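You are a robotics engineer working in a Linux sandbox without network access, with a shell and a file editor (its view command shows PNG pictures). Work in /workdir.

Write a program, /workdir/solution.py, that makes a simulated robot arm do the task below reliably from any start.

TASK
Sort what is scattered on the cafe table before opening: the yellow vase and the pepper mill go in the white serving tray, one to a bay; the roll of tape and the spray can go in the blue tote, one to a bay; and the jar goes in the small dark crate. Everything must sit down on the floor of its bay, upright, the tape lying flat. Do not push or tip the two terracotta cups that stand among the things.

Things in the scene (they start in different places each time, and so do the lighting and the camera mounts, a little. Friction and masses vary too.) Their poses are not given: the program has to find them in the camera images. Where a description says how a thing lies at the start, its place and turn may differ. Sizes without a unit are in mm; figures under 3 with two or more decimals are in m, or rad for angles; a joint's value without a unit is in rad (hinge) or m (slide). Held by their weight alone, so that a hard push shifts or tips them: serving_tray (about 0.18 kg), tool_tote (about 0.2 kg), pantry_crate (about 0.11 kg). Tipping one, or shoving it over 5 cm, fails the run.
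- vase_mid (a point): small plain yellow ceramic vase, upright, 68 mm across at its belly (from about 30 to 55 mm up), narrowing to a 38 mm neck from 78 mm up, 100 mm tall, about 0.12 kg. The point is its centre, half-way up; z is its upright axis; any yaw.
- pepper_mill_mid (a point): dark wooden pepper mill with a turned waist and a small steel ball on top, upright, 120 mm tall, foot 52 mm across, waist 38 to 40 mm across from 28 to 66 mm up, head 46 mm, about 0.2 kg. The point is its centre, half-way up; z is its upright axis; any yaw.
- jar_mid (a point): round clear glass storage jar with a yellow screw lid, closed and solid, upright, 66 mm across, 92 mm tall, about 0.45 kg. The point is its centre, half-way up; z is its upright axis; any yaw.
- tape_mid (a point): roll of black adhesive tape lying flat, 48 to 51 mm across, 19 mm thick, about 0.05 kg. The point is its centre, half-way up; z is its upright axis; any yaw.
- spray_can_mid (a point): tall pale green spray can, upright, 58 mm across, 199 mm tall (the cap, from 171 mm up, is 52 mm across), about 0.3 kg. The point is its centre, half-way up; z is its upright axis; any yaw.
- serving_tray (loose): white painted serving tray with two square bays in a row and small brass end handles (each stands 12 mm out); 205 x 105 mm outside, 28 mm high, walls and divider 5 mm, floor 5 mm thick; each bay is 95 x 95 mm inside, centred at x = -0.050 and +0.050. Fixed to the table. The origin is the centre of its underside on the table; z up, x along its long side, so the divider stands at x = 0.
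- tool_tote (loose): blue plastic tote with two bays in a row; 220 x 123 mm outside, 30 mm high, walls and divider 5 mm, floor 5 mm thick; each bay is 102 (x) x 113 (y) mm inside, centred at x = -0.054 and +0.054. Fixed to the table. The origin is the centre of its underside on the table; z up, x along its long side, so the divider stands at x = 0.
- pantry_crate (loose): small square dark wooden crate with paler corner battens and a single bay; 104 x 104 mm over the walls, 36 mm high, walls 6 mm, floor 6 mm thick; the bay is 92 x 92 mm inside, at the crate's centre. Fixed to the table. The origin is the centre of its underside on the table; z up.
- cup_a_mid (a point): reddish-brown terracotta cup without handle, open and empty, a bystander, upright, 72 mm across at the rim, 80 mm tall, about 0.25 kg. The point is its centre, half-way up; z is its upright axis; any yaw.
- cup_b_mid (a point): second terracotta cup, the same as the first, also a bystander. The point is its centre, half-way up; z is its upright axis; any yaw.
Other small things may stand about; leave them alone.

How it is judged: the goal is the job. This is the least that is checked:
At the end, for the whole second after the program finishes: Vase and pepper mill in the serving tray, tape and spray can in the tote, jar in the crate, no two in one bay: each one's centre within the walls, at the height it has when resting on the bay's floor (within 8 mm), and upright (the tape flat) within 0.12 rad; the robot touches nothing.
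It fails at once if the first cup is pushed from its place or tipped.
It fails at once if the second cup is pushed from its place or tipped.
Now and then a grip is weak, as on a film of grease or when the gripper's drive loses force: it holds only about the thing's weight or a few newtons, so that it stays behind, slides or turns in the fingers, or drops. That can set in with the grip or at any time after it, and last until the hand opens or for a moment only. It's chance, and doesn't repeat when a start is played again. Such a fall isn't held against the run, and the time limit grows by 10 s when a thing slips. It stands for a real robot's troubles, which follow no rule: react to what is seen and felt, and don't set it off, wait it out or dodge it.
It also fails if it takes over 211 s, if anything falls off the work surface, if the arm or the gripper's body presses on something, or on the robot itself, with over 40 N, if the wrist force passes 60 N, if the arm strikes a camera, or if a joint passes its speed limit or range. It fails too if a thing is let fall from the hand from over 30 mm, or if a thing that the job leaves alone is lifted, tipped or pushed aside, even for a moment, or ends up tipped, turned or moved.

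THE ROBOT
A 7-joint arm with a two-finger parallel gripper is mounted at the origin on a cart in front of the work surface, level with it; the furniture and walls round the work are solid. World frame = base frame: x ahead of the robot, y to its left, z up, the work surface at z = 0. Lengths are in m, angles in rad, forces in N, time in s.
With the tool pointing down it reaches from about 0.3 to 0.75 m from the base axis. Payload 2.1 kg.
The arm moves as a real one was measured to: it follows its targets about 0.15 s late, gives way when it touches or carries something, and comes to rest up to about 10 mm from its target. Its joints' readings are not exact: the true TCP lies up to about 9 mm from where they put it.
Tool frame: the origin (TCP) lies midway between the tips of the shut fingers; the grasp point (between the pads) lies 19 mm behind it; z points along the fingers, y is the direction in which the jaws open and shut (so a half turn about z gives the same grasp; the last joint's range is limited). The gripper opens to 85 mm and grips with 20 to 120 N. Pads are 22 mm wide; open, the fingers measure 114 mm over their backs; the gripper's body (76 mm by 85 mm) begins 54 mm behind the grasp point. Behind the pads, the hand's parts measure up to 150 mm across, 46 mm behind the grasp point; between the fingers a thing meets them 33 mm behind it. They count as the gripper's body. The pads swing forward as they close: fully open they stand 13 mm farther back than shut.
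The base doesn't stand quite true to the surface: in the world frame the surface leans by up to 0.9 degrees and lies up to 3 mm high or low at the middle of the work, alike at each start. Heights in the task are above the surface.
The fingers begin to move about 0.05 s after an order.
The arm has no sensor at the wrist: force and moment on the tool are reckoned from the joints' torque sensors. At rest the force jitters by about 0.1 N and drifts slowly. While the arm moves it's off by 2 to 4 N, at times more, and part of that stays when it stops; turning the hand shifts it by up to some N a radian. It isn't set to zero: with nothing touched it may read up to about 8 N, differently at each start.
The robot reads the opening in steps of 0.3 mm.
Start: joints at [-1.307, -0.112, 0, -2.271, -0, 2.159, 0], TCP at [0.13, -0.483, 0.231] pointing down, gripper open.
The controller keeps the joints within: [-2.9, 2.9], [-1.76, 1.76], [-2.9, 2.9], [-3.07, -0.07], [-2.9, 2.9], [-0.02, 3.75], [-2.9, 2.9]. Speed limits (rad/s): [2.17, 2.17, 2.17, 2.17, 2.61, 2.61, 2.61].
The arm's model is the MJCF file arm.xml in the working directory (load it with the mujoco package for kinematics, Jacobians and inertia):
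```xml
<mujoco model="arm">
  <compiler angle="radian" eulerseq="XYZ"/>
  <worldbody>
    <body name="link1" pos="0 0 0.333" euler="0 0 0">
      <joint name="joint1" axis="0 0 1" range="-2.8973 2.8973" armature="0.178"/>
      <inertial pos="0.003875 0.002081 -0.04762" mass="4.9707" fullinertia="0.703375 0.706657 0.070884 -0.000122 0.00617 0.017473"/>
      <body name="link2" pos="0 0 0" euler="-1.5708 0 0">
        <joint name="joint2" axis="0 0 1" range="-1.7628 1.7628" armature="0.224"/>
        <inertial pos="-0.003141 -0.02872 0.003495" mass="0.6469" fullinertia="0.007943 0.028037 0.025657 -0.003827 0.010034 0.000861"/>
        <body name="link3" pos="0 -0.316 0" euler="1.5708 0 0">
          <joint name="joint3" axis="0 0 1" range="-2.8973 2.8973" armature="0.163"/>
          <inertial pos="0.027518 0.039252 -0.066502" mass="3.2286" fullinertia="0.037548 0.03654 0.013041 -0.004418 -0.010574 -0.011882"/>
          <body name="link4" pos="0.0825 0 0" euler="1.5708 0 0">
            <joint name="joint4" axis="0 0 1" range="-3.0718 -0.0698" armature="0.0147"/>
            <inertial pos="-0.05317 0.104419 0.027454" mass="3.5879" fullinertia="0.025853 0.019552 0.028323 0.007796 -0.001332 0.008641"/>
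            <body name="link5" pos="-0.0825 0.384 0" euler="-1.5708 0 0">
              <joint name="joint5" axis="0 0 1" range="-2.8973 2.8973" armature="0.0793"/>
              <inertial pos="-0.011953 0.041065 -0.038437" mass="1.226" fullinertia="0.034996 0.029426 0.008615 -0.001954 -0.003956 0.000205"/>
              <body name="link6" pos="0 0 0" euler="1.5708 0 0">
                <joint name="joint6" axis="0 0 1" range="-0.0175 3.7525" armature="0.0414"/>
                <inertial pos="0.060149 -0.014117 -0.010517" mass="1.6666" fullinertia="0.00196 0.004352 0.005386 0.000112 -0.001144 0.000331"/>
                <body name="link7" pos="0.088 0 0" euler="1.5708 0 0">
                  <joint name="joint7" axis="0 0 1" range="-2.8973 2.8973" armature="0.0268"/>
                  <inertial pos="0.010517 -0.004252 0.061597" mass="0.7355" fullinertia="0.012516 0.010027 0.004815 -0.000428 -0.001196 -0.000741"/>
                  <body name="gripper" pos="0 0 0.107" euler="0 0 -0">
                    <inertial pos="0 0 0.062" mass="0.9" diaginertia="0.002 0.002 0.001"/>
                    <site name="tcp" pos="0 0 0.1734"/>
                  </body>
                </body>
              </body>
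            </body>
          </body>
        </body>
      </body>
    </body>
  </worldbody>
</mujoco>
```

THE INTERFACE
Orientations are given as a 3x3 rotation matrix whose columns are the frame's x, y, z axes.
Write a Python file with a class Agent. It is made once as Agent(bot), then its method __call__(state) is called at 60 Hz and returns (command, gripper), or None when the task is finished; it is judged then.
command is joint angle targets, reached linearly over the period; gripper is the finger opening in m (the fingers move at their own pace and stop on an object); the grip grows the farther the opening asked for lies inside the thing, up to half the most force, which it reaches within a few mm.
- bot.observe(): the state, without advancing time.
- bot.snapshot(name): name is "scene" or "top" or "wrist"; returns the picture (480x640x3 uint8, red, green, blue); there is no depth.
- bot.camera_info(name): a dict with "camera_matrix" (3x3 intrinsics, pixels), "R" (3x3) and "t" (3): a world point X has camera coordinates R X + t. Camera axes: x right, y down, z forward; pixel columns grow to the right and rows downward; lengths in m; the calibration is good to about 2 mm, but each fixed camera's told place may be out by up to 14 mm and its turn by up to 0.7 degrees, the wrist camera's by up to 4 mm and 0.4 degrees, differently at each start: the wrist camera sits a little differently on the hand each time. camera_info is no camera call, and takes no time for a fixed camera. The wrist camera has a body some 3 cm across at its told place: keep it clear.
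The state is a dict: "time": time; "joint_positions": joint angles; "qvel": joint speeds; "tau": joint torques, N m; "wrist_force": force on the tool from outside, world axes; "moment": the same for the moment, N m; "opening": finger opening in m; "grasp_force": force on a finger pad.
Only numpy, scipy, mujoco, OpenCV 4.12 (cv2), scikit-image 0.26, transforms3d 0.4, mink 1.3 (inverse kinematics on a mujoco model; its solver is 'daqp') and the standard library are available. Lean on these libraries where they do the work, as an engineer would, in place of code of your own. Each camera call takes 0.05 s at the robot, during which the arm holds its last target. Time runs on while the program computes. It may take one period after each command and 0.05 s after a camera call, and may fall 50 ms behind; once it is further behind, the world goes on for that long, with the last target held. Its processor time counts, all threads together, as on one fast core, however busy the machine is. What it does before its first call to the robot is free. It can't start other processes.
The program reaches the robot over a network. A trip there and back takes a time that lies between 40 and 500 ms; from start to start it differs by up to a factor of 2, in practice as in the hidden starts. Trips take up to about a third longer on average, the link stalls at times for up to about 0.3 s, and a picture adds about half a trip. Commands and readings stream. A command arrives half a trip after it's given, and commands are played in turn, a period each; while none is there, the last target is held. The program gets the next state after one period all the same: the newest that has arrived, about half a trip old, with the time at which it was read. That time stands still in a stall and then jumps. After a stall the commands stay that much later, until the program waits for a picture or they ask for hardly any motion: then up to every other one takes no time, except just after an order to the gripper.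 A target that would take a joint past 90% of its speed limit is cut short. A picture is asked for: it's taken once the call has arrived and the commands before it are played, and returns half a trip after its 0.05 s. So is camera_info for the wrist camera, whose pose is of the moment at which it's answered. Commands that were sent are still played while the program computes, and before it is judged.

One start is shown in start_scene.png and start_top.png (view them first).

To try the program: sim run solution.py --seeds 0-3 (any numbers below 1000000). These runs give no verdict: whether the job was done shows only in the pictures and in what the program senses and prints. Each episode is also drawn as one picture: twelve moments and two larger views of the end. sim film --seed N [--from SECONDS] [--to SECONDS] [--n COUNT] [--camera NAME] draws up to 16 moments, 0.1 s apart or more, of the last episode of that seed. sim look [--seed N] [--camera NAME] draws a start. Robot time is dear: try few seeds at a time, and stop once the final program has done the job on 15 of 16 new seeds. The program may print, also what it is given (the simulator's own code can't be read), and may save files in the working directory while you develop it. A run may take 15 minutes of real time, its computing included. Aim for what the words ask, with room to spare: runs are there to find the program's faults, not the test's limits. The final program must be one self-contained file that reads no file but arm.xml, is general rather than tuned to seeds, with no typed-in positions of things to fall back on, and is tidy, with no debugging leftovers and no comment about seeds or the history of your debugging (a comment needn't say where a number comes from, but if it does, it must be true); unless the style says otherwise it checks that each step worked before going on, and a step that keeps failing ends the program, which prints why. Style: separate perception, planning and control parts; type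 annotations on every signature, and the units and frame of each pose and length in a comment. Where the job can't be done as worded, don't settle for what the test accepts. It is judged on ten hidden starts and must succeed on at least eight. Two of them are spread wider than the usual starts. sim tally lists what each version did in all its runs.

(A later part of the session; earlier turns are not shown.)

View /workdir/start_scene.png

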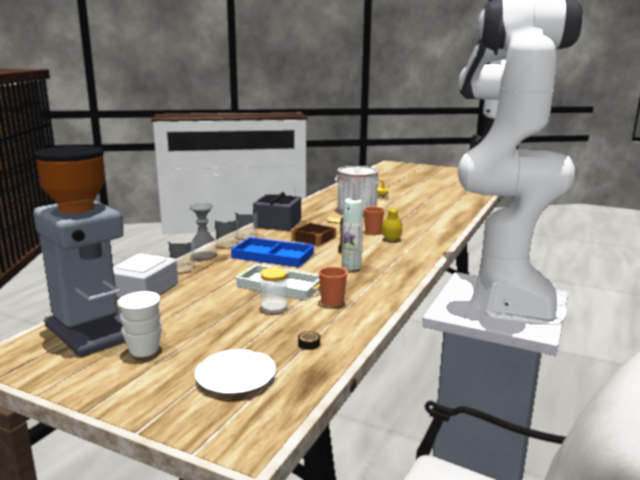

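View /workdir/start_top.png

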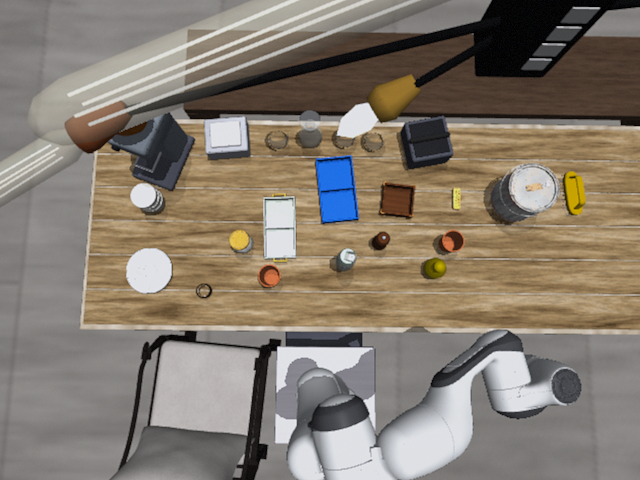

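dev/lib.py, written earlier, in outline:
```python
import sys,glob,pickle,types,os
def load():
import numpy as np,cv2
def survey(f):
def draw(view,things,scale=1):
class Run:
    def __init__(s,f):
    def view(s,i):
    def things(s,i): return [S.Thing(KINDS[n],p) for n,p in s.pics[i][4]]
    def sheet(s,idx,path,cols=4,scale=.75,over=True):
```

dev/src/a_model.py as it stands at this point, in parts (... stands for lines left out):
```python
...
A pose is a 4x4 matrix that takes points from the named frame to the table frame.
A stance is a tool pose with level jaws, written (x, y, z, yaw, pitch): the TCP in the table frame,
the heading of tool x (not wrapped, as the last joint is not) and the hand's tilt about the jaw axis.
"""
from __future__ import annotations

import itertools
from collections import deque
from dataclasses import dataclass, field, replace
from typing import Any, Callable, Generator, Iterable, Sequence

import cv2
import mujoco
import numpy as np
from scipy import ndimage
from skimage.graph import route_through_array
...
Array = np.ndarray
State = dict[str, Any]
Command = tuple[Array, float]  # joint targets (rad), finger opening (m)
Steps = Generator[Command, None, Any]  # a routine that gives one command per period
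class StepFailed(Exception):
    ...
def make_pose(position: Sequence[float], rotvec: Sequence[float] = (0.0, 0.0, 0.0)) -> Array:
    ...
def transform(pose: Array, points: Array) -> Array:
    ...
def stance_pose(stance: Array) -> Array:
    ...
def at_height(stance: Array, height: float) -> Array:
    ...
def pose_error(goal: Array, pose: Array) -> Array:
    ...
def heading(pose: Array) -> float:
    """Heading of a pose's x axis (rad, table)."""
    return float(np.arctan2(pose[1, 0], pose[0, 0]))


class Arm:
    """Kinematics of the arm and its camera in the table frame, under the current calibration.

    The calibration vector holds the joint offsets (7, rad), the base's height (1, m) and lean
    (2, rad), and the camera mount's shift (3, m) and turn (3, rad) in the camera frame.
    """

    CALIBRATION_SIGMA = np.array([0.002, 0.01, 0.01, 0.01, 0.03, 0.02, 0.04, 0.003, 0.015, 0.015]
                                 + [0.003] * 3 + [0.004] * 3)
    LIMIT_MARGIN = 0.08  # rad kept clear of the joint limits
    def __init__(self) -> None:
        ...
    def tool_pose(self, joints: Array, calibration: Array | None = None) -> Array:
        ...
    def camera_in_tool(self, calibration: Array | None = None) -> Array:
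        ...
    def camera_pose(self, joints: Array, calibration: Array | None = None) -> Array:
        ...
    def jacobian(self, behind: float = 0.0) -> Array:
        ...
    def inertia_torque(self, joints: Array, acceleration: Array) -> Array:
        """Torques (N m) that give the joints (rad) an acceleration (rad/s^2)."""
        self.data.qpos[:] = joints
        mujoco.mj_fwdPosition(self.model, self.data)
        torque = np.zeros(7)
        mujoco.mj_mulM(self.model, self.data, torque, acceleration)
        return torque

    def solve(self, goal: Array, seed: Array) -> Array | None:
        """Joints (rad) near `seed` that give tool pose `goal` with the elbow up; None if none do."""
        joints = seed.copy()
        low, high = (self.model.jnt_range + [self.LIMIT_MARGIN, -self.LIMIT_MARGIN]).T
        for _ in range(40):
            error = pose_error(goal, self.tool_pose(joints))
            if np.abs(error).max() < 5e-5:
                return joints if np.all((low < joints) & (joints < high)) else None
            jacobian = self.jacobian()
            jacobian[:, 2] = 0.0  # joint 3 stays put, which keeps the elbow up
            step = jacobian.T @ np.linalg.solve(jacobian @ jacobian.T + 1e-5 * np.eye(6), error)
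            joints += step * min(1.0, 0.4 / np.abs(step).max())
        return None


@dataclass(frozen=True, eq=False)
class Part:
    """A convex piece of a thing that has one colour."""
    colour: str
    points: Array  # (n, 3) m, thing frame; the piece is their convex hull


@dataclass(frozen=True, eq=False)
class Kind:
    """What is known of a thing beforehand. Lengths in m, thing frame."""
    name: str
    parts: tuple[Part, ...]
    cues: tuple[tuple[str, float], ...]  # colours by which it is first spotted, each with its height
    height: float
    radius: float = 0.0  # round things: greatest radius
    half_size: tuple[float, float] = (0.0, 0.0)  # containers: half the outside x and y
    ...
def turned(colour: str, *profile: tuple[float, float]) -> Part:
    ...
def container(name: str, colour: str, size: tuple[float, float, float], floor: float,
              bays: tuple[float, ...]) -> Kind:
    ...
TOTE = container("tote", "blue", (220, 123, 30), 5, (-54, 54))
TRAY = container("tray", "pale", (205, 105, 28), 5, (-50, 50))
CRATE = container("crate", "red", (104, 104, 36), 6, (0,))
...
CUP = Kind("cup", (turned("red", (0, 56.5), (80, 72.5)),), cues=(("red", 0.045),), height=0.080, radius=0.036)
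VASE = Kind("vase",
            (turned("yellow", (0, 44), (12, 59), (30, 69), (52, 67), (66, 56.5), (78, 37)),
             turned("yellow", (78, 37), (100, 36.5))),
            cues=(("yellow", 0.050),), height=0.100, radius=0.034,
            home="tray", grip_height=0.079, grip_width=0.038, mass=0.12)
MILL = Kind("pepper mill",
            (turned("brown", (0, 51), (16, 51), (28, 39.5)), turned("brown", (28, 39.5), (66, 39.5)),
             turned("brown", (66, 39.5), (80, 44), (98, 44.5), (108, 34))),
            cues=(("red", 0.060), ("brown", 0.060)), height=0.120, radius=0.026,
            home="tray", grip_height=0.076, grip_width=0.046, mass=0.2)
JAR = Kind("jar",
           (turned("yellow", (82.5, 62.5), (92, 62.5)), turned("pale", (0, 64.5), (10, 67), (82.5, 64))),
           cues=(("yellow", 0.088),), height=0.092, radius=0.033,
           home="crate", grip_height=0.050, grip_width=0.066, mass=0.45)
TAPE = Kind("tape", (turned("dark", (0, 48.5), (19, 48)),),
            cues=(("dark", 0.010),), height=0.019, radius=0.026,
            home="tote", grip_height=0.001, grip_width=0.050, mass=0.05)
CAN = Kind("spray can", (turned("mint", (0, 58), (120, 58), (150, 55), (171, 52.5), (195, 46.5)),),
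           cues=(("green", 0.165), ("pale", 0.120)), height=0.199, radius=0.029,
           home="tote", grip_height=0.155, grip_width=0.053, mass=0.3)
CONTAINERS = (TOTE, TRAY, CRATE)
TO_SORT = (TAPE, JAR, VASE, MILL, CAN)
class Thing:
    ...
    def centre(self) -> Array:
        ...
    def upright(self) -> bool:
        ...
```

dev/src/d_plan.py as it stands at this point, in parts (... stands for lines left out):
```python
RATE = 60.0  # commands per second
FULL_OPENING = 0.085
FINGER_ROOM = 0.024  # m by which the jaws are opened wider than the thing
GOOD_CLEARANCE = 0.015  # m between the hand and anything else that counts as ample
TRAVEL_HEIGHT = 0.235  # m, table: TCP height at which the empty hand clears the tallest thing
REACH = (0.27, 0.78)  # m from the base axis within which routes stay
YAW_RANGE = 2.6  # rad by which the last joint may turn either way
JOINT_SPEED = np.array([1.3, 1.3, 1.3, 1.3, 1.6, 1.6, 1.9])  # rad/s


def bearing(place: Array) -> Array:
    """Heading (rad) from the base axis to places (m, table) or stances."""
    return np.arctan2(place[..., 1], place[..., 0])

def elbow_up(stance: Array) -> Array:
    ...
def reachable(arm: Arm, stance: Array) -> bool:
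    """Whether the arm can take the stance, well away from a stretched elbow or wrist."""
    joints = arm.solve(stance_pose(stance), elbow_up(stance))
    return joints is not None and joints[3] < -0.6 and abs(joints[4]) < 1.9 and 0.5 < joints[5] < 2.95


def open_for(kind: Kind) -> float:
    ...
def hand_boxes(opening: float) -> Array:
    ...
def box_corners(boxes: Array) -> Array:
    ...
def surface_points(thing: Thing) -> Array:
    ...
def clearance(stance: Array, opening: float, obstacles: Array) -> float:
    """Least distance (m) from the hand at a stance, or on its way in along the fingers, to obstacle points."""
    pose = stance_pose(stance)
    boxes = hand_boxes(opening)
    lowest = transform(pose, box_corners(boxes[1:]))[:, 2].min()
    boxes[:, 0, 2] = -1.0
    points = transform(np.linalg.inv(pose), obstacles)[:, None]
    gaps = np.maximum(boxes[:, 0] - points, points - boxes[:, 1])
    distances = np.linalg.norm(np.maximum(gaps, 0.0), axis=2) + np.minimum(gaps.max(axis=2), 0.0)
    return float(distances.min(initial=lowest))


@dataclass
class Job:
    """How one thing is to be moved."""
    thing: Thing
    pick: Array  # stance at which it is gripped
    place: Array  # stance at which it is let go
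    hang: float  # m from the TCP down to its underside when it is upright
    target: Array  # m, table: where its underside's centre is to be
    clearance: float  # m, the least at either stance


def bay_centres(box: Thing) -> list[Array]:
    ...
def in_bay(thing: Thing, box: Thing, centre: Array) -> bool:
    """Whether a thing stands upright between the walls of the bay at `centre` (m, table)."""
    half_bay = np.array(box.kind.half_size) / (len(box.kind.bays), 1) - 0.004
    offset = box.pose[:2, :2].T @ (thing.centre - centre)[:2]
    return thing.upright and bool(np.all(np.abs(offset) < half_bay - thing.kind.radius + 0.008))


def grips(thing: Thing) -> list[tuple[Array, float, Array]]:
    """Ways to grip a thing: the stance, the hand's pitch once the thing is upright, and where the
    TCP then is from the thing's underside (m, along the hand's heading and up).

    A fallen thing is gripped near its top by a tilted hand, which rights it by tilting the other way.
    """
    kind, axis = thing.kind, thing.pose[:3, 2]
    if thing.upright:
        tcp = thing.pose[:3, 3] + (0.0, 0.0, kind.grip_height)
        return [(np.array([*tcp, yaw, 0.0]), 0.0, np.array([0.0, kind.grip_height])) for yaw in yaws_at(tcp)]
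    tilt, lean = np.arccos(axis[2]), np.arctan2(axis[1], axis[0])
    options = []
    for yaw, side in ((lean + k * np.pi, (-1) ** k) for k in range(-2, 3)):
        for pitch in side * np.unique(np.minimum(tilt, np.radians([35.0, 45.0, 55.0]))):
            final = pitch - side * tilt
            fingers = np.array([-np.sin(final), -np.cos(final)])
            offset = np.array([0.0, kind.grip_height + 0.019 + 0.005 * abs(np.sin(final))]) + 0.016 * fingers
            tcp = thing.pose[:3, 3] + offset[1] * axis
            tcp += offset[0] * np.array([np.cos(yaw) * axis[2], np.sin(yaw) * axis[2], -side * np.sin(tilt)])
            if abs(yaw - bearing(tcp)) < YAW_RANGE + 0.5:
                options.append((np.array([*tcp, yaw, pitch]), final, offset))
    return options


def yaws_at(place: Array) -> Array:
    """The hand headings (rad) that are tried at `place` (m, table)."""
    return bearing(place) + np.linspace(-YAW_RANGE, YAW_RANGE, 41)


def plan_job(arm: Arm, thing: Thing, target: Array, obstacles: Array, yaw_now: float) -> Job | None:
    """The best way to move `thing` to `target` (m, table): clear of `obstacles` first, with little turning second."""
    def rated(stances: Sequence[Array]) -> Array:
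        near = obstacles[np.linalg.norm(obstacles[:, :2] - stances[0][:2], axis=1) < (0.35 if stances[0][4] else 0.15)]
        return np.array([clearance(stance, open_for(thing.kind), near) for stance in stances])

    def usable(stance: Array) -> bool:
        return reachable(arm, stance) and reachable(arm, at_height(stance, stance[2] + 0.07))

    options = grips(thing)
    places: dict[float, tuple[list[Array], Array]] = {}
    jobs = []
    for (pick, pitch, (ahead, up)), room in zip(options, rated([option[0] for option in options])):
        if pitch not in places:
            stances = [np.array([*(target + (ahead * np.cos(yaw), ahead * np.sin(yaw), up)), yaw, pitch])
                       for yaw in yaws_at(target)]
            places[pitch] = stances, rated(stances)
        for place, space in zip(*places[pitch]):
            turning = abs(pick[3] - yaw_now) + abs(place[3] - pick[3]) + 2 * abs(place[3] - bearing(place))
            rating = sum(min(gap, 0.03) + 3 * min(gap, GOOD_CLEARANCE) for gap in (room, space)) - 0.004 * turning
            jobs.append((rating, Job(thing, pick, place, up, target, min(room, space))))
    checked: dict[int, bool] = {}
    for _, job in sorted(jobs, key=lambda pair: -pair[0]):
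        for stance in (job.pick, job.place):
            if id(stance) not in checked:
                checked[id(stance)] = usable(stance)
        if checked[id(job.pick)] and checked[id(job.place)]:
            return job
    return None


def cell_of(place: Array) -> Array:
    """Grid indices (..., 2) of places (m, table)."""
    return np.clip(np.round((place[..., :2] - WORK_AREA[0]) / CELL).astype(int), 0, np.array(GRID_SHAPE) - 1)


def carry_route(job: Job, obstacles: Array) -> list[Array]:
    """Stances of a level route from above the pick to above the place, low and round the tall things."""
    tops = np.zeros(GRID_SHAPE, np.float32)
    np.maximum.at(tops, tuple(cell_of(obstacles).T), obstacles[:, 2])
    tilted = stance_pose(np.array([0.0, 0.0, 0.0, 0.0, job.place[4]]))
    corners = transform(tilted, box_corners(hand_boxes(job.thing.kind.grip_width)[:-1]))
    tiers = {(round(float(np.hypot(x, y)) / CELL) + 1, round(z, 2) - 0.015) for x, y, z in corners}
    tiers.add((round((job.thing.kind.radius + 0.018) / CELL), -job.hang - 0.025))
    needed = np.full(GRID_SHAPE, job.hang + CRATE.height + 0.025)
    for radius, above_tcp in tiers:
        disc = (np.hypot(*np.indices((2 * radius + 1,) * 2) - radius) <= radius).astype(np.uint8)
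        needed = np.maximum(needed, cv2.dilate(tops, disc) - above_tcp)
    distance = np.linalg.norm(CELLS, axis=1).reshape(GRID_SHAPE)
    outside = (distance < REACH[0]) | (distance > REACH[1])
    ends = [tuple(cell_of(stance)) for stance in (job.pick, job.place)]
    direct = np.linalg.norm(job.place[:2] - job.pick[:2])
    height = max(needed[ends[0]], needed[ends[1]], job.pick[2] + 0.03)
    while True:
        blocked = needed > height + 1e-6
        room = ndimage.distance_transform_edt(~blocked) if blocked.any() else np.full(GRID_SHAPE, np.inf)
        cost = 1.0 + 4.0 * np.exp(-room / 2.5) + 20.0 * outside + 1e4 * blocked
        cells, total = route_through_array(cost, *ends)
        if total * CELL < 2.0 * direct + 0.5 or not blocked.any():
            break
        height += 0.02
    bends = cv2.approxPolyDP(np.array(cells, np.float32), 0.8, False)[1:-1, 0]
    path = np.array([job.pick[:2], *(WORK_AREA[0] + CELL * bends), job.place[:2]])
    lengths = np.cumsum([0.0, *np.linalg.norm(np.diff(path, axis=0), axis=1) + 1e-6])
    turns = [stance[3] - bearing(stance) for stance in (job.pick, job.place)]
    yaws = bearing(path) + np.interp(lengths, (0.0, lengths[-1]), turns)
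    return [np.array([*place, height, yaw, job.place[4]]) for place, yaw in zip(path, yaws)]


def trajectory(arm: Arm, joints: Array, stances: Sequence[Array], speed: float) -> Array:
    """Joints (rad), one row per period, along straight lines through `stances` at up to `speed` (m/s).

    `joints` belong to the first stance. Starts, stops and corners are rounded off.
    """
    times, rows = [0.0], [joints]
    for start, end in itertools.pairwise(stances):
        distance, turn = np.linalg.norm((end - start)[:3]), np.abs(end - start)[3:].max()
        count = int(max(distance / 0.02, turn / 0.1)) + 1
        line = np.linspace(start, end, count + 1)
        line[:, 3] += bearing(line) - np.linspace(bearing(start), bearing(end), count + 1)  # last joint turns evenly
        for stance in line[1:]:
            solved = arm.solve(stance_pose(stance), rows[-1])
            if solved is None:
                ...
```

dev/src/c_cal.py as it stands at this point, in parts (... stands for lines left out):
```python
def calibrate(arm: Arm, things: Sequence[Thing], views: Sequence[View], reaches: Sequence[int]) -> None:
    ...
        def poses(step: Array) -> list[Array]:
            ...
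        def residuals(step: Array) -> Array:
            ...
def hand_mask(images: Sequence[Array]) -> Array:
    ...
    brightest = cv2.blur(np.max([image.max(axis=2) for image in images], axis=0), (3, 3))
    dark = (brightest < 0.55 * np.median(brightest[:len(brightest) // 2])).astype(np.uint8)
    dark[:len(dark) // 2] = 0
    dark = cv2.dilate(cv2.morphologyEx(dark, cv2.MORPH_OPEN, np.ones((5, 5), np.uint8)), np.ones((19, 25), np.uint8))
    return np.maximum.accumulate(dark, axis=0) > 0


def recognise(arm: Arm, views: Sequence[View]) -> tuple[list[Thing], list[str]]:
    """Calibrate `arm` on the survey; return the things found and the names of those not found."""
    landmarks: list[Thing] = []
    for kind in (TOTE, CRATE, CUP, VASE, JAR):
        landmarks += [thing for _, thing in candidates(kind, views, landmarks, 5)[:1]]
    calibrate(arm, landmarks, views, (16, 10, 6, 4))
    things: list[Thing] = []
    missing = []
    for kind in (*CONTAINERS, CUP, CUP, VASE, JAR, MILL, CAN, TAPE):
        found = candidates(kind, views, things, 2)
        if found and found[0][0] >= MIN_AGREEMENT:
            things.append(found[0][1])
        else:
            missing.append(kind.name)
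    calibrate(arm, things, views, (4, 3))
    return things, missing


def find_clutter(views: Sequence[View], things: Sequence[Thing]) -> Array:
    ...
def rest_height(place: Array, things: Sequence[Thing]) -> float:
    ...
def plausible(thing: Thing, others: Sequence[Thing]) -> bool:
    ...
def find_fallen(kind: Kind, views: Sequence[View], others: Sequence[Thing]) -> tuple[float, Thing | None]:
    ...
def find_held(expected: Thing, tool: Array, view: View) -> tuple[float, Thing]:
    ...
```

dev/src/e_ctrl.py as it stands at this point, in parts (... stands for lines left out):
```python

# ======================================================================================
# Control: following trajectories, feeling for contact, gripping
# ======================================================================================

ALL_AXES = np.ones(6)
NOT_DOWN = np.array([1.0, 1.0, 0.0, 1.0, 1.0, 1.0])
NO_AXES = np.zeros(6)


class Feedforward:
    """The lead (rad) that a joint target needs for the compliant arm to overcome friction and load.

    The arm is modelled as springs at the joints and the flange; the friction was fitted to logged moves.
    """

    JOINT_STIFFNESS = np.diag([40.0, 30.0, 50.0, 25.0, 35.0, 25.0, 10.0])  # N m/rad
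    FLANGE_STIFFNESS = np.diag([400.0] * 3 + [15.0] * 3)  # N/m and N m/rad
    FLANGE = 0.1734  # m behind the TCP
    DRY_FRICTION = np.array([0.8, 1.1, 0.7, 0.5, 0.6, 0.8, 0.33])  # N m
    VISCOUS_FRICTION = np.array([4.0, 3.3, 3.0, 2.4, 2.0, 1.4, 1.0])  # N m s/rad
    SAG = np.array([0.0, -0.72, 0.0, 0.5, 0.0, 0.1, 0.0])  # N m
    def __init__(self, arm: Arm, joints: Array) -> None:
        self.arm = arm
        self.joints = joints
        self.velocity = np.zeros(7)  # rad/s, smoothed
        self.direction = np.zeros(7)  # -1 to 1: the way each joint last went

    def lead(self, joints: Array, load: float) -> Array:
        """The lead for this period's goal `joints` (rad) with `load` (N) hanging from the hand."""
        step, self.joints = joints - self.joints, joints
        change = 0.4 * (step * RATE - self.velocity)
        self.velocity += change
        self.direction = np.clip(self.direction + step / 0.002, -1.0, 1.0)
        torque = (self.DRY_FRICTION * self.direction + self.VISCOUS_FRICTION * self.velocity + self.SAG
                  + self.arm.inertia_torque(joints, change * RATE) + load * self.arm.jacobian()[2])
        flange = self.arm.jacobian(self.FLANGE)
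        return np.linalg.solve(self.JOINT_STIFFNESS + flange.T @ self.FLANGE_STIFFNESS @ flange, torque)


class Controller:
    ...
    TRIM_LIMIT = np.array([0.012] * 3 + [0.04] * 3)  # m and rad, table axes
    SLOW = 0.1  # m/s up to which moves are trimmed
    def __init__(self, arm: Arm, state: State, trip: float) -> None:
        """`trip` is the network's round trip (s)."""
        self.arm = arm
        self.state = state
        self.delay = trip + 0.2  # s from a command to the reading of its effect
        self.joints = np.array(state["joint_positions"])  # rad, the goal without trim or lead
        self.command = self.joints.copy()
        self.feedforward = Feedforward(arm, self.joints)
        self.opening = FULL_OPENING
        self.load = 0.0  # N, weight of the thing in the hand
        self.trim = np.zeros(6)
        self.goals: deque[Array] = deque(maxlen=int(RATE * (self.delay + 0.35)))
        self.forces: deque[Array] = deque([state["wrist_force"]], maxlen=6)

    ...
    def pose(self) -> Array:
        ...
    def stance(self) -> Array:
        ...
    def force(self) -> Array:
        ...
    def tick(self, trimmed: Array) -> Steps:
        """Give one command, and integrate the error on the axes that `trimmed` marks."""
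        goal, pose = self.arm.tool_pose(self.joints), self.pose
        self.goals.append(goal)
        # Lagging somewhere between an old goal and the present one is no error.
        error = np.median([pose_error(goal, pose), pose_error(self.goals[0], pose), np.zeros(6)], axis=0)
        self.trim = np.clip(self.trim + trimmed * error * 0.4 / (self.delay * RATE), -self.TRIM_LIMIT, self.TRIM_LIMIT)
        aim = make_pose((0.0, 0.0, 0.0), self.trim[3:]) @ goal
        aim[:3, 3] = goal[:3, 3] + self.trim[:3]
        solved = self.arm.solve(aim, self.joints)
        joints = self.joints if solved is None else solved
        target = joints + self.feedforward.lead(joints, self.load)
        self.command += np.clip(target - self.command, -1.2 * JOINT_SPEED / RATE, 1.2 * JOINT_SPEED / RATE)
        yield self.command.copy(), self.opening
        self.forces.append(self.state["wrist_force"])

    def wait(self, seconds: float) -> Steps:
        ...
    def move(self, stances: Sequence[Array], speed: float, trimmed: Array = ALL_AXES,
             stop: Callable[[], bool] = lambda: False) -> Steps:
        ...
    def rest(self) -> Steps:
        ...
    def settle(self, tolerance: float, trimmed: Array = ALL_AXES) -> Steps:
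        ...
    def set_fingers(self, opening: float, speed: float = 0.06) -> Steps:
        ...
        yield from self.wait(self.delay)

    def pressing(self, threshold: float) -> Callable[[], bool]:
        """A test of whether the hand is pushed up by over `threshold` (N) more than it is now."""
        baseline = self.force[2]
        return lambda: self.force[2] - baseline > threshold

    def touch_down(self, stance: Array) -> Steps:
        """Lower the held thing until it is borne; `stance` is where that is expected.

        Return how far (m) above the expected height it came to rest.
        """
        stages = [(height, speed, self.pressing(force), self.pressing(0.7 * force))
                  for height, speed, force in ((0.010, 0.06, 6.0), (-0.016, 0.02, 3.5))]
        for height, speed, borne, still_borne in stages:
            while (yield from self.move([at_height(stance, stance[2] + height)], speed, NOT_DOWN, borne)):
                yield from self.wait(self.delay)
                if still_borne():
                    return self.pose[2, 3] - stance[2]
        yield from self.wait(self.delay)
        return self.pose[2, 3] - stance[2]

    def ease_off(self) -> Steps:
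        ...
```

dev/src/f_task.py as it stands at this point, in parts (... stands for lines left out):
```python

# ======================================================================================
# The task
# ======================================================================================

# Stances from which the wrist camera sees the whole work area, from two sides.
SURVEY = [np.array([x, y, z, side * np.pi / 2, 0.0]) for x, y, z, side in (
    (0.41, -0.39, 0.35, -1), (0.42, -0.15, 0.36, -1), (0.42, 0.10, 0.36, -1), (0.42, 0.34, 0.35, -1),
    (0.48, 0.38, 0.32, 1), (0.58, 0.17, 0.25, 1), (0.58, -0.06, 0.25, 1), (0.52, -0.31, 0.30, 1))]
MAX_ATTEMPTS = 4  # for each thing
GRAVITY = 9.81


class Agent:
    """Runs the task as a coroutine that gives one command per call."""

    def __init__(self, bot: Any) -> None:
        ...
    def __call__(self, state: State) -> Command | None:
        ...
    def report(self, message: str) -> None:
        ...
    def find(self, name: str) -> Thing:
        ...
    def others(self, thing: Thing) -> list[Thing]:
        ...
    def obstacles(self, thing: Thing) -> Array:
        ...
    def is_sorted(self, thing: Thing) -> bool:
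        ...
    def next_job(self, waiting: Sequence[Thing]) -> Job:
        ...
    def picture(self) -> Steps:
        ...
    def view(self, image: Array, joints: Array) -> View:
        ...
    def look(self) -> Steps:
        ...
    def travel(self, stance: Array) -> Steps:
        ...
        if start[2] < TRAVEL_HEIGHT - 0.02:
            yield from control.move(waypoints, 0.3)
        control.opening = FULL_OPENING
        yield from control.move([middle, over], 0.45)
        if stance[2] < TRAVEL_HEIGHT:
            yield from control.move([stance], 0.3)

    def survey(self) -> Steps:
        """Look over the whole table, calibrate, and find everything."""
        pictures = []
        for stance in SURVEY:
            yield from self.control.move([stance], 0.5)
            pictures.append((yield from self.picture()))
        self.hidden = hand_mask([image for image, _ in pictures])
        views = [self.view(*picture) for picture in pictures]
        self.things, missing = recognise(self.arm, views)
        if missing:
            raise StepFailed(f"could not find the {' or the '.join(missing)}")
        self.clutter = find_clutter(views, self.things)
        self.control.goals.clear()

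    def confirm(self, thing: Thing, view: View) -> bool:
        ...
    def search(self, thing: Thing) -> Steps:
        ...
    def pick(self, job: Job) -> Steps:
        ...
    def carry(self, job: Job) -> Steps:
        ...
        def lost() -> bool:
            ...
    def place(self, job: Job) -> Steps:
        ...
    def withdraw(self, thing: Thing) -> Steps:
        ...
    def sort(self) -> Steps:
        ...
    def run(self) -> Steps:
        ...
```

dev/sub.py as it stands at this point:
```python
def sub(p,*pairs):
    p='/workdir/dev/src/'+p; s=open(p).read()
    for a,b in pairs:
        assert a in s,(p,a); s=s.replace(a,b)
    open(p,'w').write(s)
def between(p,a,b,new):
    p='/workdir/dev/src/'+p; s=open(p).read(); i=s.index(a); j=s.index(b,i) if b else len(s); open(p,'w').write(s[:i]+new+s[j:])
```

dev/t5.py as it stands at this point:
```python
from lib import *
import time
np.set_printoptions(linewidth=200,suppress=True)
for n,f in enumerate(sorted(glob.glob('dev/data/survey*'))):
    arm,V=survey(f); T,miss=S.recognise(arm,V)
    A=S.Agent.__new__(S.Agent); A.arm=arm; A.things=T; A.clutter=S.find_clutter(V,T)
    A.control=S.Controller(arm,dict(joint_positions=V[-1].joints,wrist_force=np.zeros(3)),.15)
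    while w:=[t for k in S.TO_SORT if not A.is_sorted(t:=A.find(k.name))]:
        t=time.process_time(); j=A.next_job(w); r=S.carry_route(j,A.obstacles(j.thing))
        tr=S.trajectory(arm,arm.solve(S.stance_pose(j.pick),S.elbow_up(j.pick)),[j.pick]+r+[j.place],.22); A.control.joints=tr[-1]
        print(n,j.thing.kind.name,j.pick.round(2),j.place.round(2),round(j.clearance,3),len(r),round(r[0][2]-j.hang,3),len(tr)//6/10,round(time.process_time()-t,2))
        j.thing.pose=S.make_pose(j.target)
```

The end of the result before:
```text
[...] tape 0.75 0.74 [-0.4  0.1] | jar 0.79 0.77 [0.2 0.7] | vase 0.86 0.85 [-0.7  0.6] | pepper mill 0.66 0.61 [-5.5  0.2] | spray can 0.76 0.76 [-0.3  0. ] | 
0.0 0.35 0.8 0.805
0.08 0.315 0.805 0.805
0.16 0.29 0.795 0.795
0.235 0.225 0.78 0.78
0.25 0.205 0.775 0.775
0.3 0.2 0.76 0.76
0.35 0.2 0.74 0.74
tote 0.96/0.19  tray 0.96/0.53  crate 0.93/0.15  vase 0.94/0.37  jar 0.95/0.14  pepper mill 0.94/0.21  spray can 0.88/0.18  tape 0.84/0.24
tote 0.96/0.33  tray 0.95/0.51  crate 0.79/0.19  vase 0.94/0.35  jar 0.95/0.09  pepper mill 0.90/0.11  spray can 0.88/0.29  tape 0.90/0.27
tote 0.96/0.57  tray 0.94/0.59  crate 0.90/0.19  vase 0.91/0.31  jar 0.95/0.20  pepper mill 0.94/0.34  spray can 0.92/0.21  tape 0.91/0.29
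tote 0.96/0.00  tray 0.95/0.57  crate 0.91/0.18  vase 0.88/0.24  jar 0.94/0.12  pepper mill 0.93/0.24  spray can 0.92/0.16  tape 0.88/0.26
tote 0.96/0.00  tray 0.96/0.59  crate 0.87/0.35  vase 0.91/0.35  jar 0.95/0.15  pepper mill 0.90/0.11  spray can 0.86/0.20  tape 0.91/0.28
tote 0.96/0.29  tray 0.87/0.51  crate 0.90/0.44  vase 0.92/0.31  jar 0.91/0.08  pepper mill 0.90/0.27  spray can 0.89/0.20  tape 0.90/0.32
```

```bash
cd /workdir/dev; python - <<'EOF'
from sub import *
between('a_model.py','    def solve(self','\n\n@dataclass(frozen=True, eq=False)\nclass Part','''    def solve(self, goal: Array, seed: Array) -> Array | None:
        """Joints (rad) near `seed` that give tool pose `goal`; None if there are none within the limits."""
        joints = seed.copy()
        ease = 1.0 / (self.POSTURE_WEIGHTS + 0.05)
        low, high = (self.model.jnt_range + [self.LIMIT_MARGIN, -self.LIMIT_MARGIN]).T
        for _ in range(60):
            error = pose_error(goal, self.tool_pose(joints))
            jacobian = self.jacobian()
            step = -ease * self.POSTURE_WEIGHTS * joints
            gram = (jacobian * ease) @ jacobian.T + 1e-5 * np.eye(6)
            step += ease * (jacobian.T @ np.linalg.solve(gram, error - jacobian @ step))
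            joints += step * 0.4 / max(0.4, np.abs(step).max())
            if np.abs(error).max() < 1e-4 and np.abs(step).max() < 1e-3:
                return joints if np.all((low < joints) & (joints < high)) else None
        return None
''')
sub('a_model.py',("    LIMIT_MARGIN = 0.08","    POSTURE_WEIGHTS = np.array([0.0, 0.0, 1.0, 0.0, 0.1, 0.0, 0.0])  # keep the elbow up and the forearm untwisted\n    LIMIT_MARGIN = 0.08"))
sub('d_plan.py',
('''    """Whether the arm can take the stance, well away from a stretched elbow or wrist."""
    joints = arm.solve(stance_pose(stance), elbow_up(stance))
    return joints is not None and joints[3] < -0.6 and abs(joints[4]) < 1.9 and 0.5 < joints[5] < 2.95
''','''    """Whether the arm can take the stance with its elbow up and bent."""
    joints = arm.solve(stance_pose(stance), elbow_up(stance))
    return joints is not None and abs(joints[2]) < 0.7 and joints[3] < -0.6 and joints[5] > 0.6
'''),
('''    clearance: float  # m, the least at either stance
''','''    clearance: float  # m, the least at either stance
    route: list[Array] = field(default_factory=list)  # stances from above the pick to above the place
'''))
between('d_plan.py','def grips(','def cell_of','''def yaws_at(place: Array) -> Array:
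    """The hand headings (rad) that are tried at `place` (m, table)."""
    return bearing(place) + np.linspace(-YAW_RANGE, YAW_RANGE, 41)


def backed_off(stance: Array, distance: float) -> Array:
    """The stance `distance` (m) farther back along the fingers."""
    return stance - distance * np.array([*stance_pose(stance)[:3, 2], 0.0, 0.0])


def grips(thing: Thing) -> list[Array]:
    """Stances at which a thing can be gripped.

    A fallen thing is gripped near its top by a hand that leans the same way but less, and is
    righted by tilting the hand over to the other side.
    """
    kind, axis = thing.kind, thing.pose[:3, 2]
    if thing.upright:
        tcp = thing.pose[:3, 3] + (0.0, 0.0, kind.grip_height)
        return [np.array([*tcp, yaw, 0.0]) for yaw in yaws_at(tcp)]
    tilt, lean = np.arccos(axis[2]), np.arctan2(axis[1], axis[0])
    hold = thing.pose[:3, 3] + axis * min(kind.grip_height + 0.019, kind.height - 0.010)
    stances = []
    for half_turns, pitch in itertools.product(range(-2, 3), np.unique(np.minimum(tilt, FALLEN_PITCHES))):
        stance = np.array([*hold, lean + half_turns * np.pi, (-1) ** half_turns * pitch])
        if abs(stance[3] - bearing(stance)) < np.pi:
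            stances.append(backed_off(stance, -0.014 if tilt - pitch > 0.2 else kind.grip_height - (
                min(kind.grip_height + 0.019, kind.height - 0.010))))
    return stances


def setting_stance(held: Array, target: Array, yaw: float) -> Array:
    """The stance at heading `yaw` that stands a thing, at pose `held` in the tool frame, on `target` (m, table)."""
    stance = np.array([0.0, 0.0, 0.0, yaw, np.arctan2(-held[0, 2], -held[2, 2])])
    stance[:3] = target - transform(stance_pose(stance), held[:3, 3])
    return stance


def feasible(arm: Arm, job: Job) -> bool:
    """Whether the arm can go through the whole job, from the approach to the retreat."""
    stances = [at_height(backed_off(job.pick, 0.10), TRAVEL_HEIGHT), backed_off(job.pick, 0.10), job.pick,
               at_height(job.pick, job.route[0][2]), *job.route, job.place, backed_off(job.place, 0.055)]
    if not all(reachable(arm, stance) for stance in stances):
        return False
    try:
        trajectory(arm, arm.solve(stance_pose(stances[0]), elbow_up(stances[0])), stances, 0.5)
    except StepFailed:
        return False
    return True


def plan_job(arm: Arm, thing: Thing, target: Array, obstacles: Array, yaw_now: float) -> Job | None:
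    """The best way to move `thing` to `target` (m, table): clear of `obstacles` first, with little turning second."""
    def rated(stances: Iterable[Array]) -> list[tuple[Array, float]]:
        options = []
        for stance in stances:
            near = np.linalg.norm(obstacles[:, :2] - stance[:2], axis=1) < 0.15 + 0.3 * abs(stance[4])
            if reachable(arm, stance):
                options.append((stance, clearance(stance, open_for(thing.kind), obstacles[near])))
        return options

    places: list[tuple[Array, float]] = []
    jobs = []
    for pick, room in rated(grips(thing)):
        held = np.linalg.inv(stance_pose(pick)) @ thing.pose
        if not (places and thing.upright):  # an upright thing sits the same in every grip
            places = rated(setting_stance(held, target, yaw) for yaw in yaws_at(target))
        for place, space in places:
            turning = abs(pick[3] - yaw_now) + abs(place[3] - pick[3]) + 2 * abs(place[3] - bearing(place))
            rating = (sum(min(gap, 0.03) + 3 * min(gap, GOOD_CLEARANCE) for gap in (room, space))
                      - 0.004 * turning - 0.06 * max(abs(pick[4]), abs(place[4])))
            jobs.append((rating, Job(thing, pick, place, target, min(room, space))))
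    tries: Counter[int] = Counter()
    for _, job in sorted(jobs, key=lambda pair: -pair[0]):
        tries[id(job.pick)] += 1
        if tries[id(job.pick)] <= 4 and len(tries) <= 12:
            job.route = carry_route(job, obstacles)
            if feasible(arm, job):
                return job
    return None


''')
sub('d_plan.py',
("    hang: float  # m from the TCP down to its underside when it is upright\n",""),
("    tops = np.zeros(GRID_SHAPE, np.float32)\n","    hang = job.place[2] - job.target[2]\n    tops = np.zeros(GRID_SHAPE, np.float32)\n"),
("job.hang","hang"),
("JOINT_SPEED = np","FALLEN_PITCHES = (0.0, 0.3, 0.6, 0.8, 1.0)  # rad by which the hand may lean to grip a fallen thing\nJOINT_SPEED = np"),
('''    hold = thing.pose[:3, 3] + axis * min(kind.grip_height + 0.019, kind.height - 0.010)
''','''    level = min(kind.grip_height + 0.019, kind.height - 0.010)  # where the pads cross its axis
'''),
("np.array([*hold, lean","np.array([*(thing.pose[:3, 3] + level * axis), lean"),
('''kind.grip_height - (
                min(kind.grip_height + 0.019, kind.height - 0.010))))''','kind.grip_height - level))'))
sub('a_model.py',("import deque","import Counter, deque"),("field, replace","field"))
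sub('c_cal.py',
('''def recognise(arm: Arm, views: Sequence[View]) ->''','''def recognise(arm: Arm, views: Sequence[View], min_agreement: float) ->'''),
("found[0][0] >= MIN_AGREEMENT","found[0][0] >= min_agreement"))
sub('e_ctrl.py',
("+ load * self.arm.jacobian()[2])","+ self.load * self.arm.jacobian()[2])"),
("        self.velocity += change\n","        self.velocity += change\n        self.load += 0.1 * (0.7 * load - self.load)  # friction bears the rest\n"),
("        self.direction = np.zeros(7)","        self.load = 0.0  # N, smoothed\n        self.direction = np.zeros(7)"))
between('e_ctrl.py','    def touch_down','','''    def grip(self, width: float) -> Steps:
        """Close on a thing `width` (m) wide and check that it is held."""
        yield from self.set_fingers(width - 0.02)
        self.gripped = self.state["opening"]
        if not (abs(self.gripped - width) < 0.012 and self.state["grasp_force"] > FIRM_GRIP):
            raise StepFailed(f"the fingers closed to {1000 * self.gripped:.0f} mm "
                             f"with {self.state['grasp_force']:.0f} N")

    def lost_grip(self) -> bool:
        """Whether the fingers have closed on past the thing that they gripped."""
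        return self.state["opening"] < self.gripped - 0.008

    def touch_down(self, stance: Array) -> Steps:
        """Lower the held thing until it is borne; `stance` is where that is expected.

        Return how far (m) above the expected height it came to rest.
        """
        stages = [(height, speed, self.pressing(force), self.pressing(0.7 * force))
                  for height, speed, force in ((0.010, 0.06, 6.0), (-0.018, 0.02, 3.5))]
        for height, speed, borne, still_borne in stages:
            while (yield from self.move([at_height(stance, stance[2] + height)], speed, NOT_DOWN,
                                        lambda: borne() or self.lost_grip())):
                yield from self.wait(self.delay)
                if self.lost_grip():
                    raise StepFailed("it slipped out as it was lowered")
                if still_borne():
                    return self.pose[2, 3] - stance[2]
        yield from self.wait(self.delay)
        return self.pose[2, 3] - stance[2]

    def release(self, opening: float) -> Steps:
        """Stop pressing on whatever bears the thing, then open the fingers to `opening` (m)."""
        self.load = 0.0
        eased = at_height(self.stance, max(self.stance[2], self.pose[2, 3] - 0.002))
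        yield from self.move([eased], 0.05, NO_AXES)
        yield from self.set_fingers(opening)

''')
sub('e_ctrl.py',
("NO_AXES = np.zeros(6)\n","NO_AXES = np.zeros(6)\nFIRM_GRIP = 20.0  # N on a pad\n"),
("        self.load = 0.0  # N, weight","        self.gripped = 0.0  # m, the opening that was read at the last grip\n        self.load = 0.0  # N, weight"),
("integrate the error on the axes that `trimmed` marks","integrate the error on the table axes that `trimmed` marks"))

between('f_task.py','# Stances from which','class Agent','''def survey_stances(*rows: tuple[float, float, float, float]) -> list[Array]:
    """Hand-down stances from rows of x, y, z (m, table) and yaw (quarter turns)."""
    return [np.array([x, y, z, quarters * np.pi / 2, 0.0]) for x, y, z, quarters in rows]


# The wrist camera sweeps the whole work area; the different headings and heights pin down the calibration.
SURVEY = survey_stances((0.41, -0.39, 0.35, -1), (0.42, -0.15, 0.36, -1), (0.42, 0.10, 0.36, -1), (0.42, 0.34, 0.35, -1),
                        (0.48, 0.38, 0.32, 1), (0.58, 0.17, 0.25, 1), (0.58, -0.06, 0.25, 1), (0.52, -0.31, 0.30, 1))
SECOND_SURVEY = survey_stances((0.52, -0.42, 0.32, 0), (0.36, -0.42, 0.36, 0), (0.36, -0.14, 0.36, 0),
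                               (0.36, 0.14, 0.36, 0), (0.36, 0.42, 0.36, 0), (0.52, 0.38, 0.32, 0))
LOOKING_HEIGHT = 0.29  # m, table: TCP height for searching and inspecting
MAX_ATTEMPTS = 4  # for each thing
GRAVITY = 9.81  # m/s^2


''')
between('f_task.py','    def survey(self)','','''    def views_from(self, stances: Iterable[Array]) -> Steps:
        """Return the views from each of `stances`."""
        views = []
        for stance in stances:
            yield from self.travel(stance)
            views.append((yield from self.look()))
        return views

    def survey(self) -> Steps:
        """Look over the whole table, calibrate, and find everything."""
        pictures = []
        for stances, min_agreement in ((SURVEY, 0.65), (SECOND_SURVEY, 0.5)):
            for stance in stances:
                yield from self.control.move([stance], 0.5)
                pictures.append((yield from self.picture()))
            self.hidden = hand_mask([image for image, _ in pictures])
            views = [self.view(*picture) for picture in pictures]
            self.things, missing = recognise(self.arm, views, min_agreement)
            if not missing:
                self.clutter = find_clutter(views, self.things)
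                return
            self.report(f"unsure of the {' and the '.join(missing)}")
        raise StepFailed("not everything could be found")

    def confirm(self, thing: Thing, views: Sequence[View]) -> bool:
        """Refine a thing's pose in `views`; False, with the pose unchanged, if it is not there."""
        trial = Thing(thing.kind, thing.pose)
        others = self.others(thing)
        fit(trial, views, (16, 8, 4), others)
        score = agreement(trial, views, others, 3)
        self.report(f"DBG confirm {thing.kind.name} {score:.2f} {np.round(1000 * (trial.centre - thing.centre), 1)}")
        if score < MIN_AGREEMENT:
            return False
        thing.pose = trial.pose
        return True

    def follow_shifts(self, things: Iterable[Thing], views: Sequence[View]) -> None:
        """Update the poses of those `things` that `views` clearly show to have been shifted."""
        for thing in things:
            trial = Thing(thing.kind, thing.pose)
            others = self.others(thing)
            fit(trial, views, (24, 14, 8, 4), others)
            if agreement(trial, views, others, 3) > max(0.55, agreement(thing, views, others, 3) + 0.15):
                self.report(f"the {thing.kind.name} has shifted {1000 * np.linalg.norm(trial.centre - thing.centre):.0f} mm")
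                thing.pose = trial.pose

    def search(self, thing: Thing) -> Steps:
        """Find a thing that may have fallen, looking round its last known place first and then all over."""
        angle = bearing(thing.centre)
        distance = np.clip(np.linalg.norm(thing.centre[:2]), 0.36, 0.66)
        nearby = [np.array([*(distance + out) * np.array([np.cos(angle + aside), np.sin(angle + aside)]),
                            LOOKING_HEIGHT, angle, 0.0])
                  for out, aside in ((0.0, 0.0), (0.07, -0.08 / distance), (0.07, 0.08 / distance))]
        for stances in (nearby, SURVEY):
            views = yield from self.views_from(stances)
            self.follow_shifts(self.others(thing), views)
            score, found = find_fallen(thing.kind, views, self.others(thing))
            self.report(f"DBG search {score:.2f} {found and found.centre.round(3)} {found and found.pose[:3, 2].round(2)}")
            if found and score >= MIN_AGREEMENT:
                thing.pose = found.pose
                return
        raise StepFailed(f"lost sight of the {thing.kind.name}")

    def look_in_hand(self, thing: Thing, held: Array) -> Steps:
        """Update the pose of a thing believed to be at pose `held` in the tool frame, and look at it.

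        Return the view and its new pose in the tool frame: `held` itself unless it has slid or turned.
        """
        view = yield from self.look()
        tool = self.arm.tool_pose(view.joints)
        thing.pose = tool @ held
        if self.control.lost_grip():
            raise StepFailed("it slipped out of the hand")
        if thing.kind is not TAPE:  # the fingers hide too much of the tape's outline
            score, seen = find_held(thing, tool, view)
            slide = np.linalg.norm(seen.pose[:3, 3] - thing.pose[:3, 3])
            turn = np.linalg.norm(seen.pose[:3, 2] - thing.pose[:3, 2])
            self.report(f"DBG held {score:.2f} {1000 * slide:.1f} {turn:.3f}")
            if score >= MIN_AGREEMENT and (slide > 0.008 or turn > 0.1):
                self.report(f"the {thing.kind.name} sits {1000 * slide:.0f} mm and {turn:.2f} rad off in the hand")
                thing.pose = seen.pose
                held = np.linalg.inv(tool) @ seen.pose
        return view, held

    # ---- handling

    def pick(self, job: Job, just_found: bool) -> Steps:
        """Check the thing's place from above, unless it was `just_found`, then reach down and grip it."""
        control, thing = self.control, job.thing
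        depth = thing.kind.height - thing.kind.grip_height
        if thing.upright:
            yield from self.travel(at_height(job.pick, max(TRAVEL_HEIGHT, job.pick[2] + depth + 0.05)))
            if not (just_found or self.confirm(thing, [(yield from self.look())])):
                raise StepFailed("it is not where it was seen")
            job.pick[:2] = thing.centre[:2]
        else:
            yield from self.travel(backed_off(job.pick, 0.10))
        control.opening = open_for(thing.kind)
        blocked = control.pressing(9.0)
        for stance, speed, tolerance in ((backed_off(job.pick, depth + 0.012), 0.25, 0.003), (job.pick, 0.07, 0.002)):
            if (yield from control.move([stance], speed, stop=blocked)):
                raise StepFailed("the hand met something on its way down")
            yield from control.settle(tolerance)
        self.report(f"DBG at pick {np.round(1000 * pose_error(stance_pose(job.pick), control.pose), 1)}")
        yield from control.grip(thing.kind.grip_width)

    def carry(self, job: Job) -> Steps:
        """Lift the gripped thing and take it to above its bay; return its pose in the tool frame."""
        control, thing = self.control, job.thing
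        stood, place = thing.upright, thing.pose[:3, 3]
        held = np.linalg.inv(stance_pose(job.pick)) @ thing.pose
        control.load = thing.kind.mass * GRAVITY
        if (yield from control.move([at_height(job.pick, job.route[0][2])], 0.15, stop=control.lost_grip)):
            raise StepFailed("it slipped out as it was lifted")
        _, seen = yield from self.look_in_hand(thing, held)
        if stood and (seen is not held or control.state["grasp_force"] < FIRM_GRIP):
            yield from self.set_down(thing, seen, place)
            raise StepFailed("the grip was weak, so it was put back")
        if (yield from control.move(job.route, 0.2, stop=control.lost_grip)):
            thing.pose = control.pose @ seen
            raise StepFailed("it was dropped on the way")
        return seen

    def set_down(self, thing: Thing, held: Array, target: Array) -> Steps:
        """Stand a thing, at pose `held` in the tool frame, on `target` (m, table) just below, by touch.

        Return how far (m) above the target it was stopped.
        """
        control = self.control
        stance = setting_stance(held, target, control.stance[3])
        above = at_height(stance, max(control.stance[2], stance[2] + 0.015))
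        yield from control.move([above, at_height(stance, min(above[2], stance[2] + 0.06))], 0.12)
        yield from control.settle(0.003)
        thing.pose = make_pose(target)
        gap = yield from control.touch_down(stance)
        self.report(f"DBG touch {1000 * gap:.1f} {np.round(1000 * pose_error(stance_pose(stance), control.pose), 1)}")
        return gap

    def place(self, job: Job, held: Array) -> Steps:
        """Set the thing, at pose `held` in the tool frame, in its bay, let go, and check that it stands."""
        control, thing = self.control, job.thing
        box = self.find(thing.kind.home)
        for _ in range(2):
            view, held = yield from self.look_in_hand(thing, held)
            self.follow_shifts([box], [view])
            target = min(bay_centres(box), key=lambda centre: np.linalg.norm(centre - job.target))
            if (yield from self.set_down(thing, held, target)) < 0.010:
                break
            self.report(f"the {thing.kind.name} was stopped above the floor")
            _, held = yield from self.look_in_hand(thing, held)
            if thing.pose[2, 3] - target[2] < 0.010:  # it has slid down in the hand and does stand
                break
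            yield from control.move([at_height(control.stance, control.pose[2, 3] + 0.02)], 0.1)
        else:
            yield from self.set_down(thing, held, target)
        thing.pose = make_pose(target)
        yield from self.let_go(thing)
        if not (self.confirm(thing, [(yield from self.look())]) and self.is_sorted(thing)):
            raise StepFailed("it does not stand in its bay")

    def let_go(self, thing: Thing) -> Steps:
        """Open the hand, back it away along the fingers, and rise to above the thing."""
        control = self.control
        if control.opening < open_for(thing.kind):
            yield from control.release(open_for(thing.kind))
        tilted = abs(control.stance[4]) > 0.1
        clear = backed_off(control.stance, 0.055) if tilted else control.stance
        above = at_height(clear, max(TRAVEL_HEIGHT, clear[2], thing.kind.height + 0.045))
        yield from control.move([clear], 0.15) if tilted else ()
        yield from control.move([above], 0.25)
        control.opening = FULL_OPENING
        if tilted:
            yield from control.move([np.array([*thing.centre[:2], above[2], bearing(thing.centre), 0.0])], 0.3)
        yield from control.wait(0.1)

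    def sort(self, attempts: Counter[Kind]) -> Steps:
        """Move the things one by one until all stand in their bays, counting the `attempts`."""
        just_found = None
        while waiting := [thing for kind in TO_SORT if not self.is_sorted(thing := self.find(kind.name))]:
            job = self.next_job(waiting)
            thing, kind = job.thing, job.thing.kind
            if attempts[kind] == MAX_ATTEMPTS:
                raise StepFailed(f"the {kind.name} is not in its bay after {MAX_ATTEMPTS} attempts")
            attempts[kind] += 1
            self.report(f"DBG job {kind.name} {job.pick.round(3)} {job.place.round(3)} {job.clearance:.3f} {job.route[0][2]:.3f}")
            try:
                yield from self.pick(job, thing is just_found)
                yield from self.place(job, (yield from self.carry(job)))
                self.report(f"the {kind.name} stands in the {kind.home}")
                just_found = None
            except StepFailed as failure:
                self.report(f"trouble with the {kind.name}: {failure}")
                yield from self.let_go(thing)
                yield from self.search(thing)
                just_found = thing

    def inspect(self) -> Steps:
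        """Look over the containers; return whether every thing still stands in its bay."""
        places = sorted((self.find(kind.name).centre for kind in CONTAINERS), key=lambda centre: centre[1])
        if self.control.stance[1] > places[1][1]:
            places.reverse()
        views = yield from self.views_from(
            np.array([*place[:2] * min(1.0, 0.70 / np.linalg.norm(place[:2])), LOOKING_HEIGHT, bearing(place), 0.0])
            for place in places)
        self.follow_shifts([thing for thing in self.things if not thing.kind.home], views)
        things = [self.find(kind.name) for kind in TO_SORT]
        for thing in things:
            if not self.confirm(thing, views):
                self.report(f"the {thing.kind.name} is no longer where it was put")
                yield from self.search(thing)
        return all(map(self.is_sorted, things))

    def run(self) -> Steps:
        """The whole task."""
        attempts: Counter[Kind] = Counter()
        try:
            yield from self.survey()
            yield from self.sort(attempts)
            while self.control.state["time"] < LAST_INSPECTION and not (yield from self.inspect()):
                yield from self.sort(attempts)
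            self.report("done: all five things stand in their bays")
        except StepFailed as failure:
            self.report(f"giving up: {failure}")
        yield from self.control.rest()
''')
sub('f_task.py',("MAX_ATTEMPTS = 4","LAST_INSPECTION = 197.0  # s; an inspection begun later would overrun the time allowed\nMAX_ATTEMPTS = 4"),
("        yield from control.move([clear], 0.15) if tilted else ()\n","        if tilted:\n            yield from control.move([clear], 0.15)\n"))
EOF
cd ..; sed -i 's/S.recognise(arm,V)/S.recognise(arm,V,.65)/; s/j.hang/j.place[2]/; s/r=S.carry_route(j,A.obstacles(j.thing))/r=j.route/' dev/t5.py dev/t2.py; python dev/t5.py | tail -12; python - <<'EOF'
import sys; sys.path.insert(0,'/workdir/dev')
from lib import *
np.set_printoptions(linewidth=220,suppress=True,precision=2)
arm=Run('3637154').arm
for z in (0.0,0.08,0.16,0.235,0.25,0.3,0.35):
    R=np.arange(.2,.9,.005); a=[r for r in R if S.reachable(arm,np.array([r,0,z,0,0]))]; print(z,round(a[0],3),round(a[-1],3),len(a)-round((a[-1]-a[0])/.005)-1)
for r in (.27,.3,.32,.35,.4):
    s=np.array([r,0.05,0,0,0]); print(arm.solve(S.stance_pose(s),S.elbow_up(s)))
EOF
```

```text
3 pepper mill [ 0.42 -0.06  0.08  0.39  0.  ] [ 0.59  0.28  0.08  0.44 -0.  ] 0.034 4 0.056 2.8 0.07
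3 spray can [0.38 0.19 0.16 0.19 0.  ] [ 0.61  0.12  0.16  0.19 -0.  ] 0.086 3 0.056 2.1 0.06
4 tape [ 0.43 -0.04  0.   -0.35  0.  ] [ 0.57  0.17  0.01  0.56 -0.  ] 0.013 4 0.056 2.2 0.06
4 jar [ 0.52 -0.08  0.05 -0.02  0.  ] [ 0.69 -0.03  0.06 -0.05 -0.  ] 0.02 3 0.055 1.8 0.06
4 vase [ 0.38 -0.41  0.08 -0.44  0.  ] [ 0.55 -0.27  0.08 -0.45 -0.  ] 0.034 6 0.056 2.7 0.06
4 pepper mill [0.5  0.37 0.08 3.24 0.  ] [ 0.45 -0.26  0.08 -0.52 -0.  ] 0.025 9 0.073 4.4 0.07
4 spray can [ 0.41  0.34  0.16 -0.47  0.  ] [ 0.47  0.19  0.16  0.38 -0.  ] 0.13 3 0.056 1.8 0.05
5 tape [0.42 0.08 0.   0.7  0.  ] [ 0.66  0.18  0.01  0.66 -0.  ] 0.012 5 0.056 2.2 0.07
5 jar [ 0.46 -0.07  0.05  0.1   0.  ] [ 0.63  0.    0.06  0.   -0.  ] 0.02 3 0.055 1.9 0.06
5 vase [ 0.42 -0.44  0.08 -0.15  0.  ] [ 0.72 -0.16  0.08 -0.22 -0.  ] 0.052 3 0.056 2.8 0.06
5 pepper mill [ 0.49 -0.22  0.08 -0.29  0.  ] [ 0.62 -0.16  0.08 -0.25 -0.  ] 0.046 3 0.056 1.7 0.06
5 spray can [ 0.39  0.35  0.16 -0.18  0.  ] [ 0.55  0.19  0.16  0.33 -0.  ] 0.085 4 0.056 2.2 0.06
0.0 0.31 0.8 0
0.08 0.315 0.805 0
0.16 0.29 0.795 0
0.235 0.225 0.78 0
0.25 0.2 0.775 0
0.3 0.2 0.76 0
0.35 0.2 0.74 0
None
None
[ 0.17  0.02  0.   -2.95  0.05  2.99  0.12]
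[ 0.15  0.07  0.   -2.86  0.04  2.95  0.12]
[ 0.13  0.16  0.   -2.71  0.03  2.89  0.11]
```

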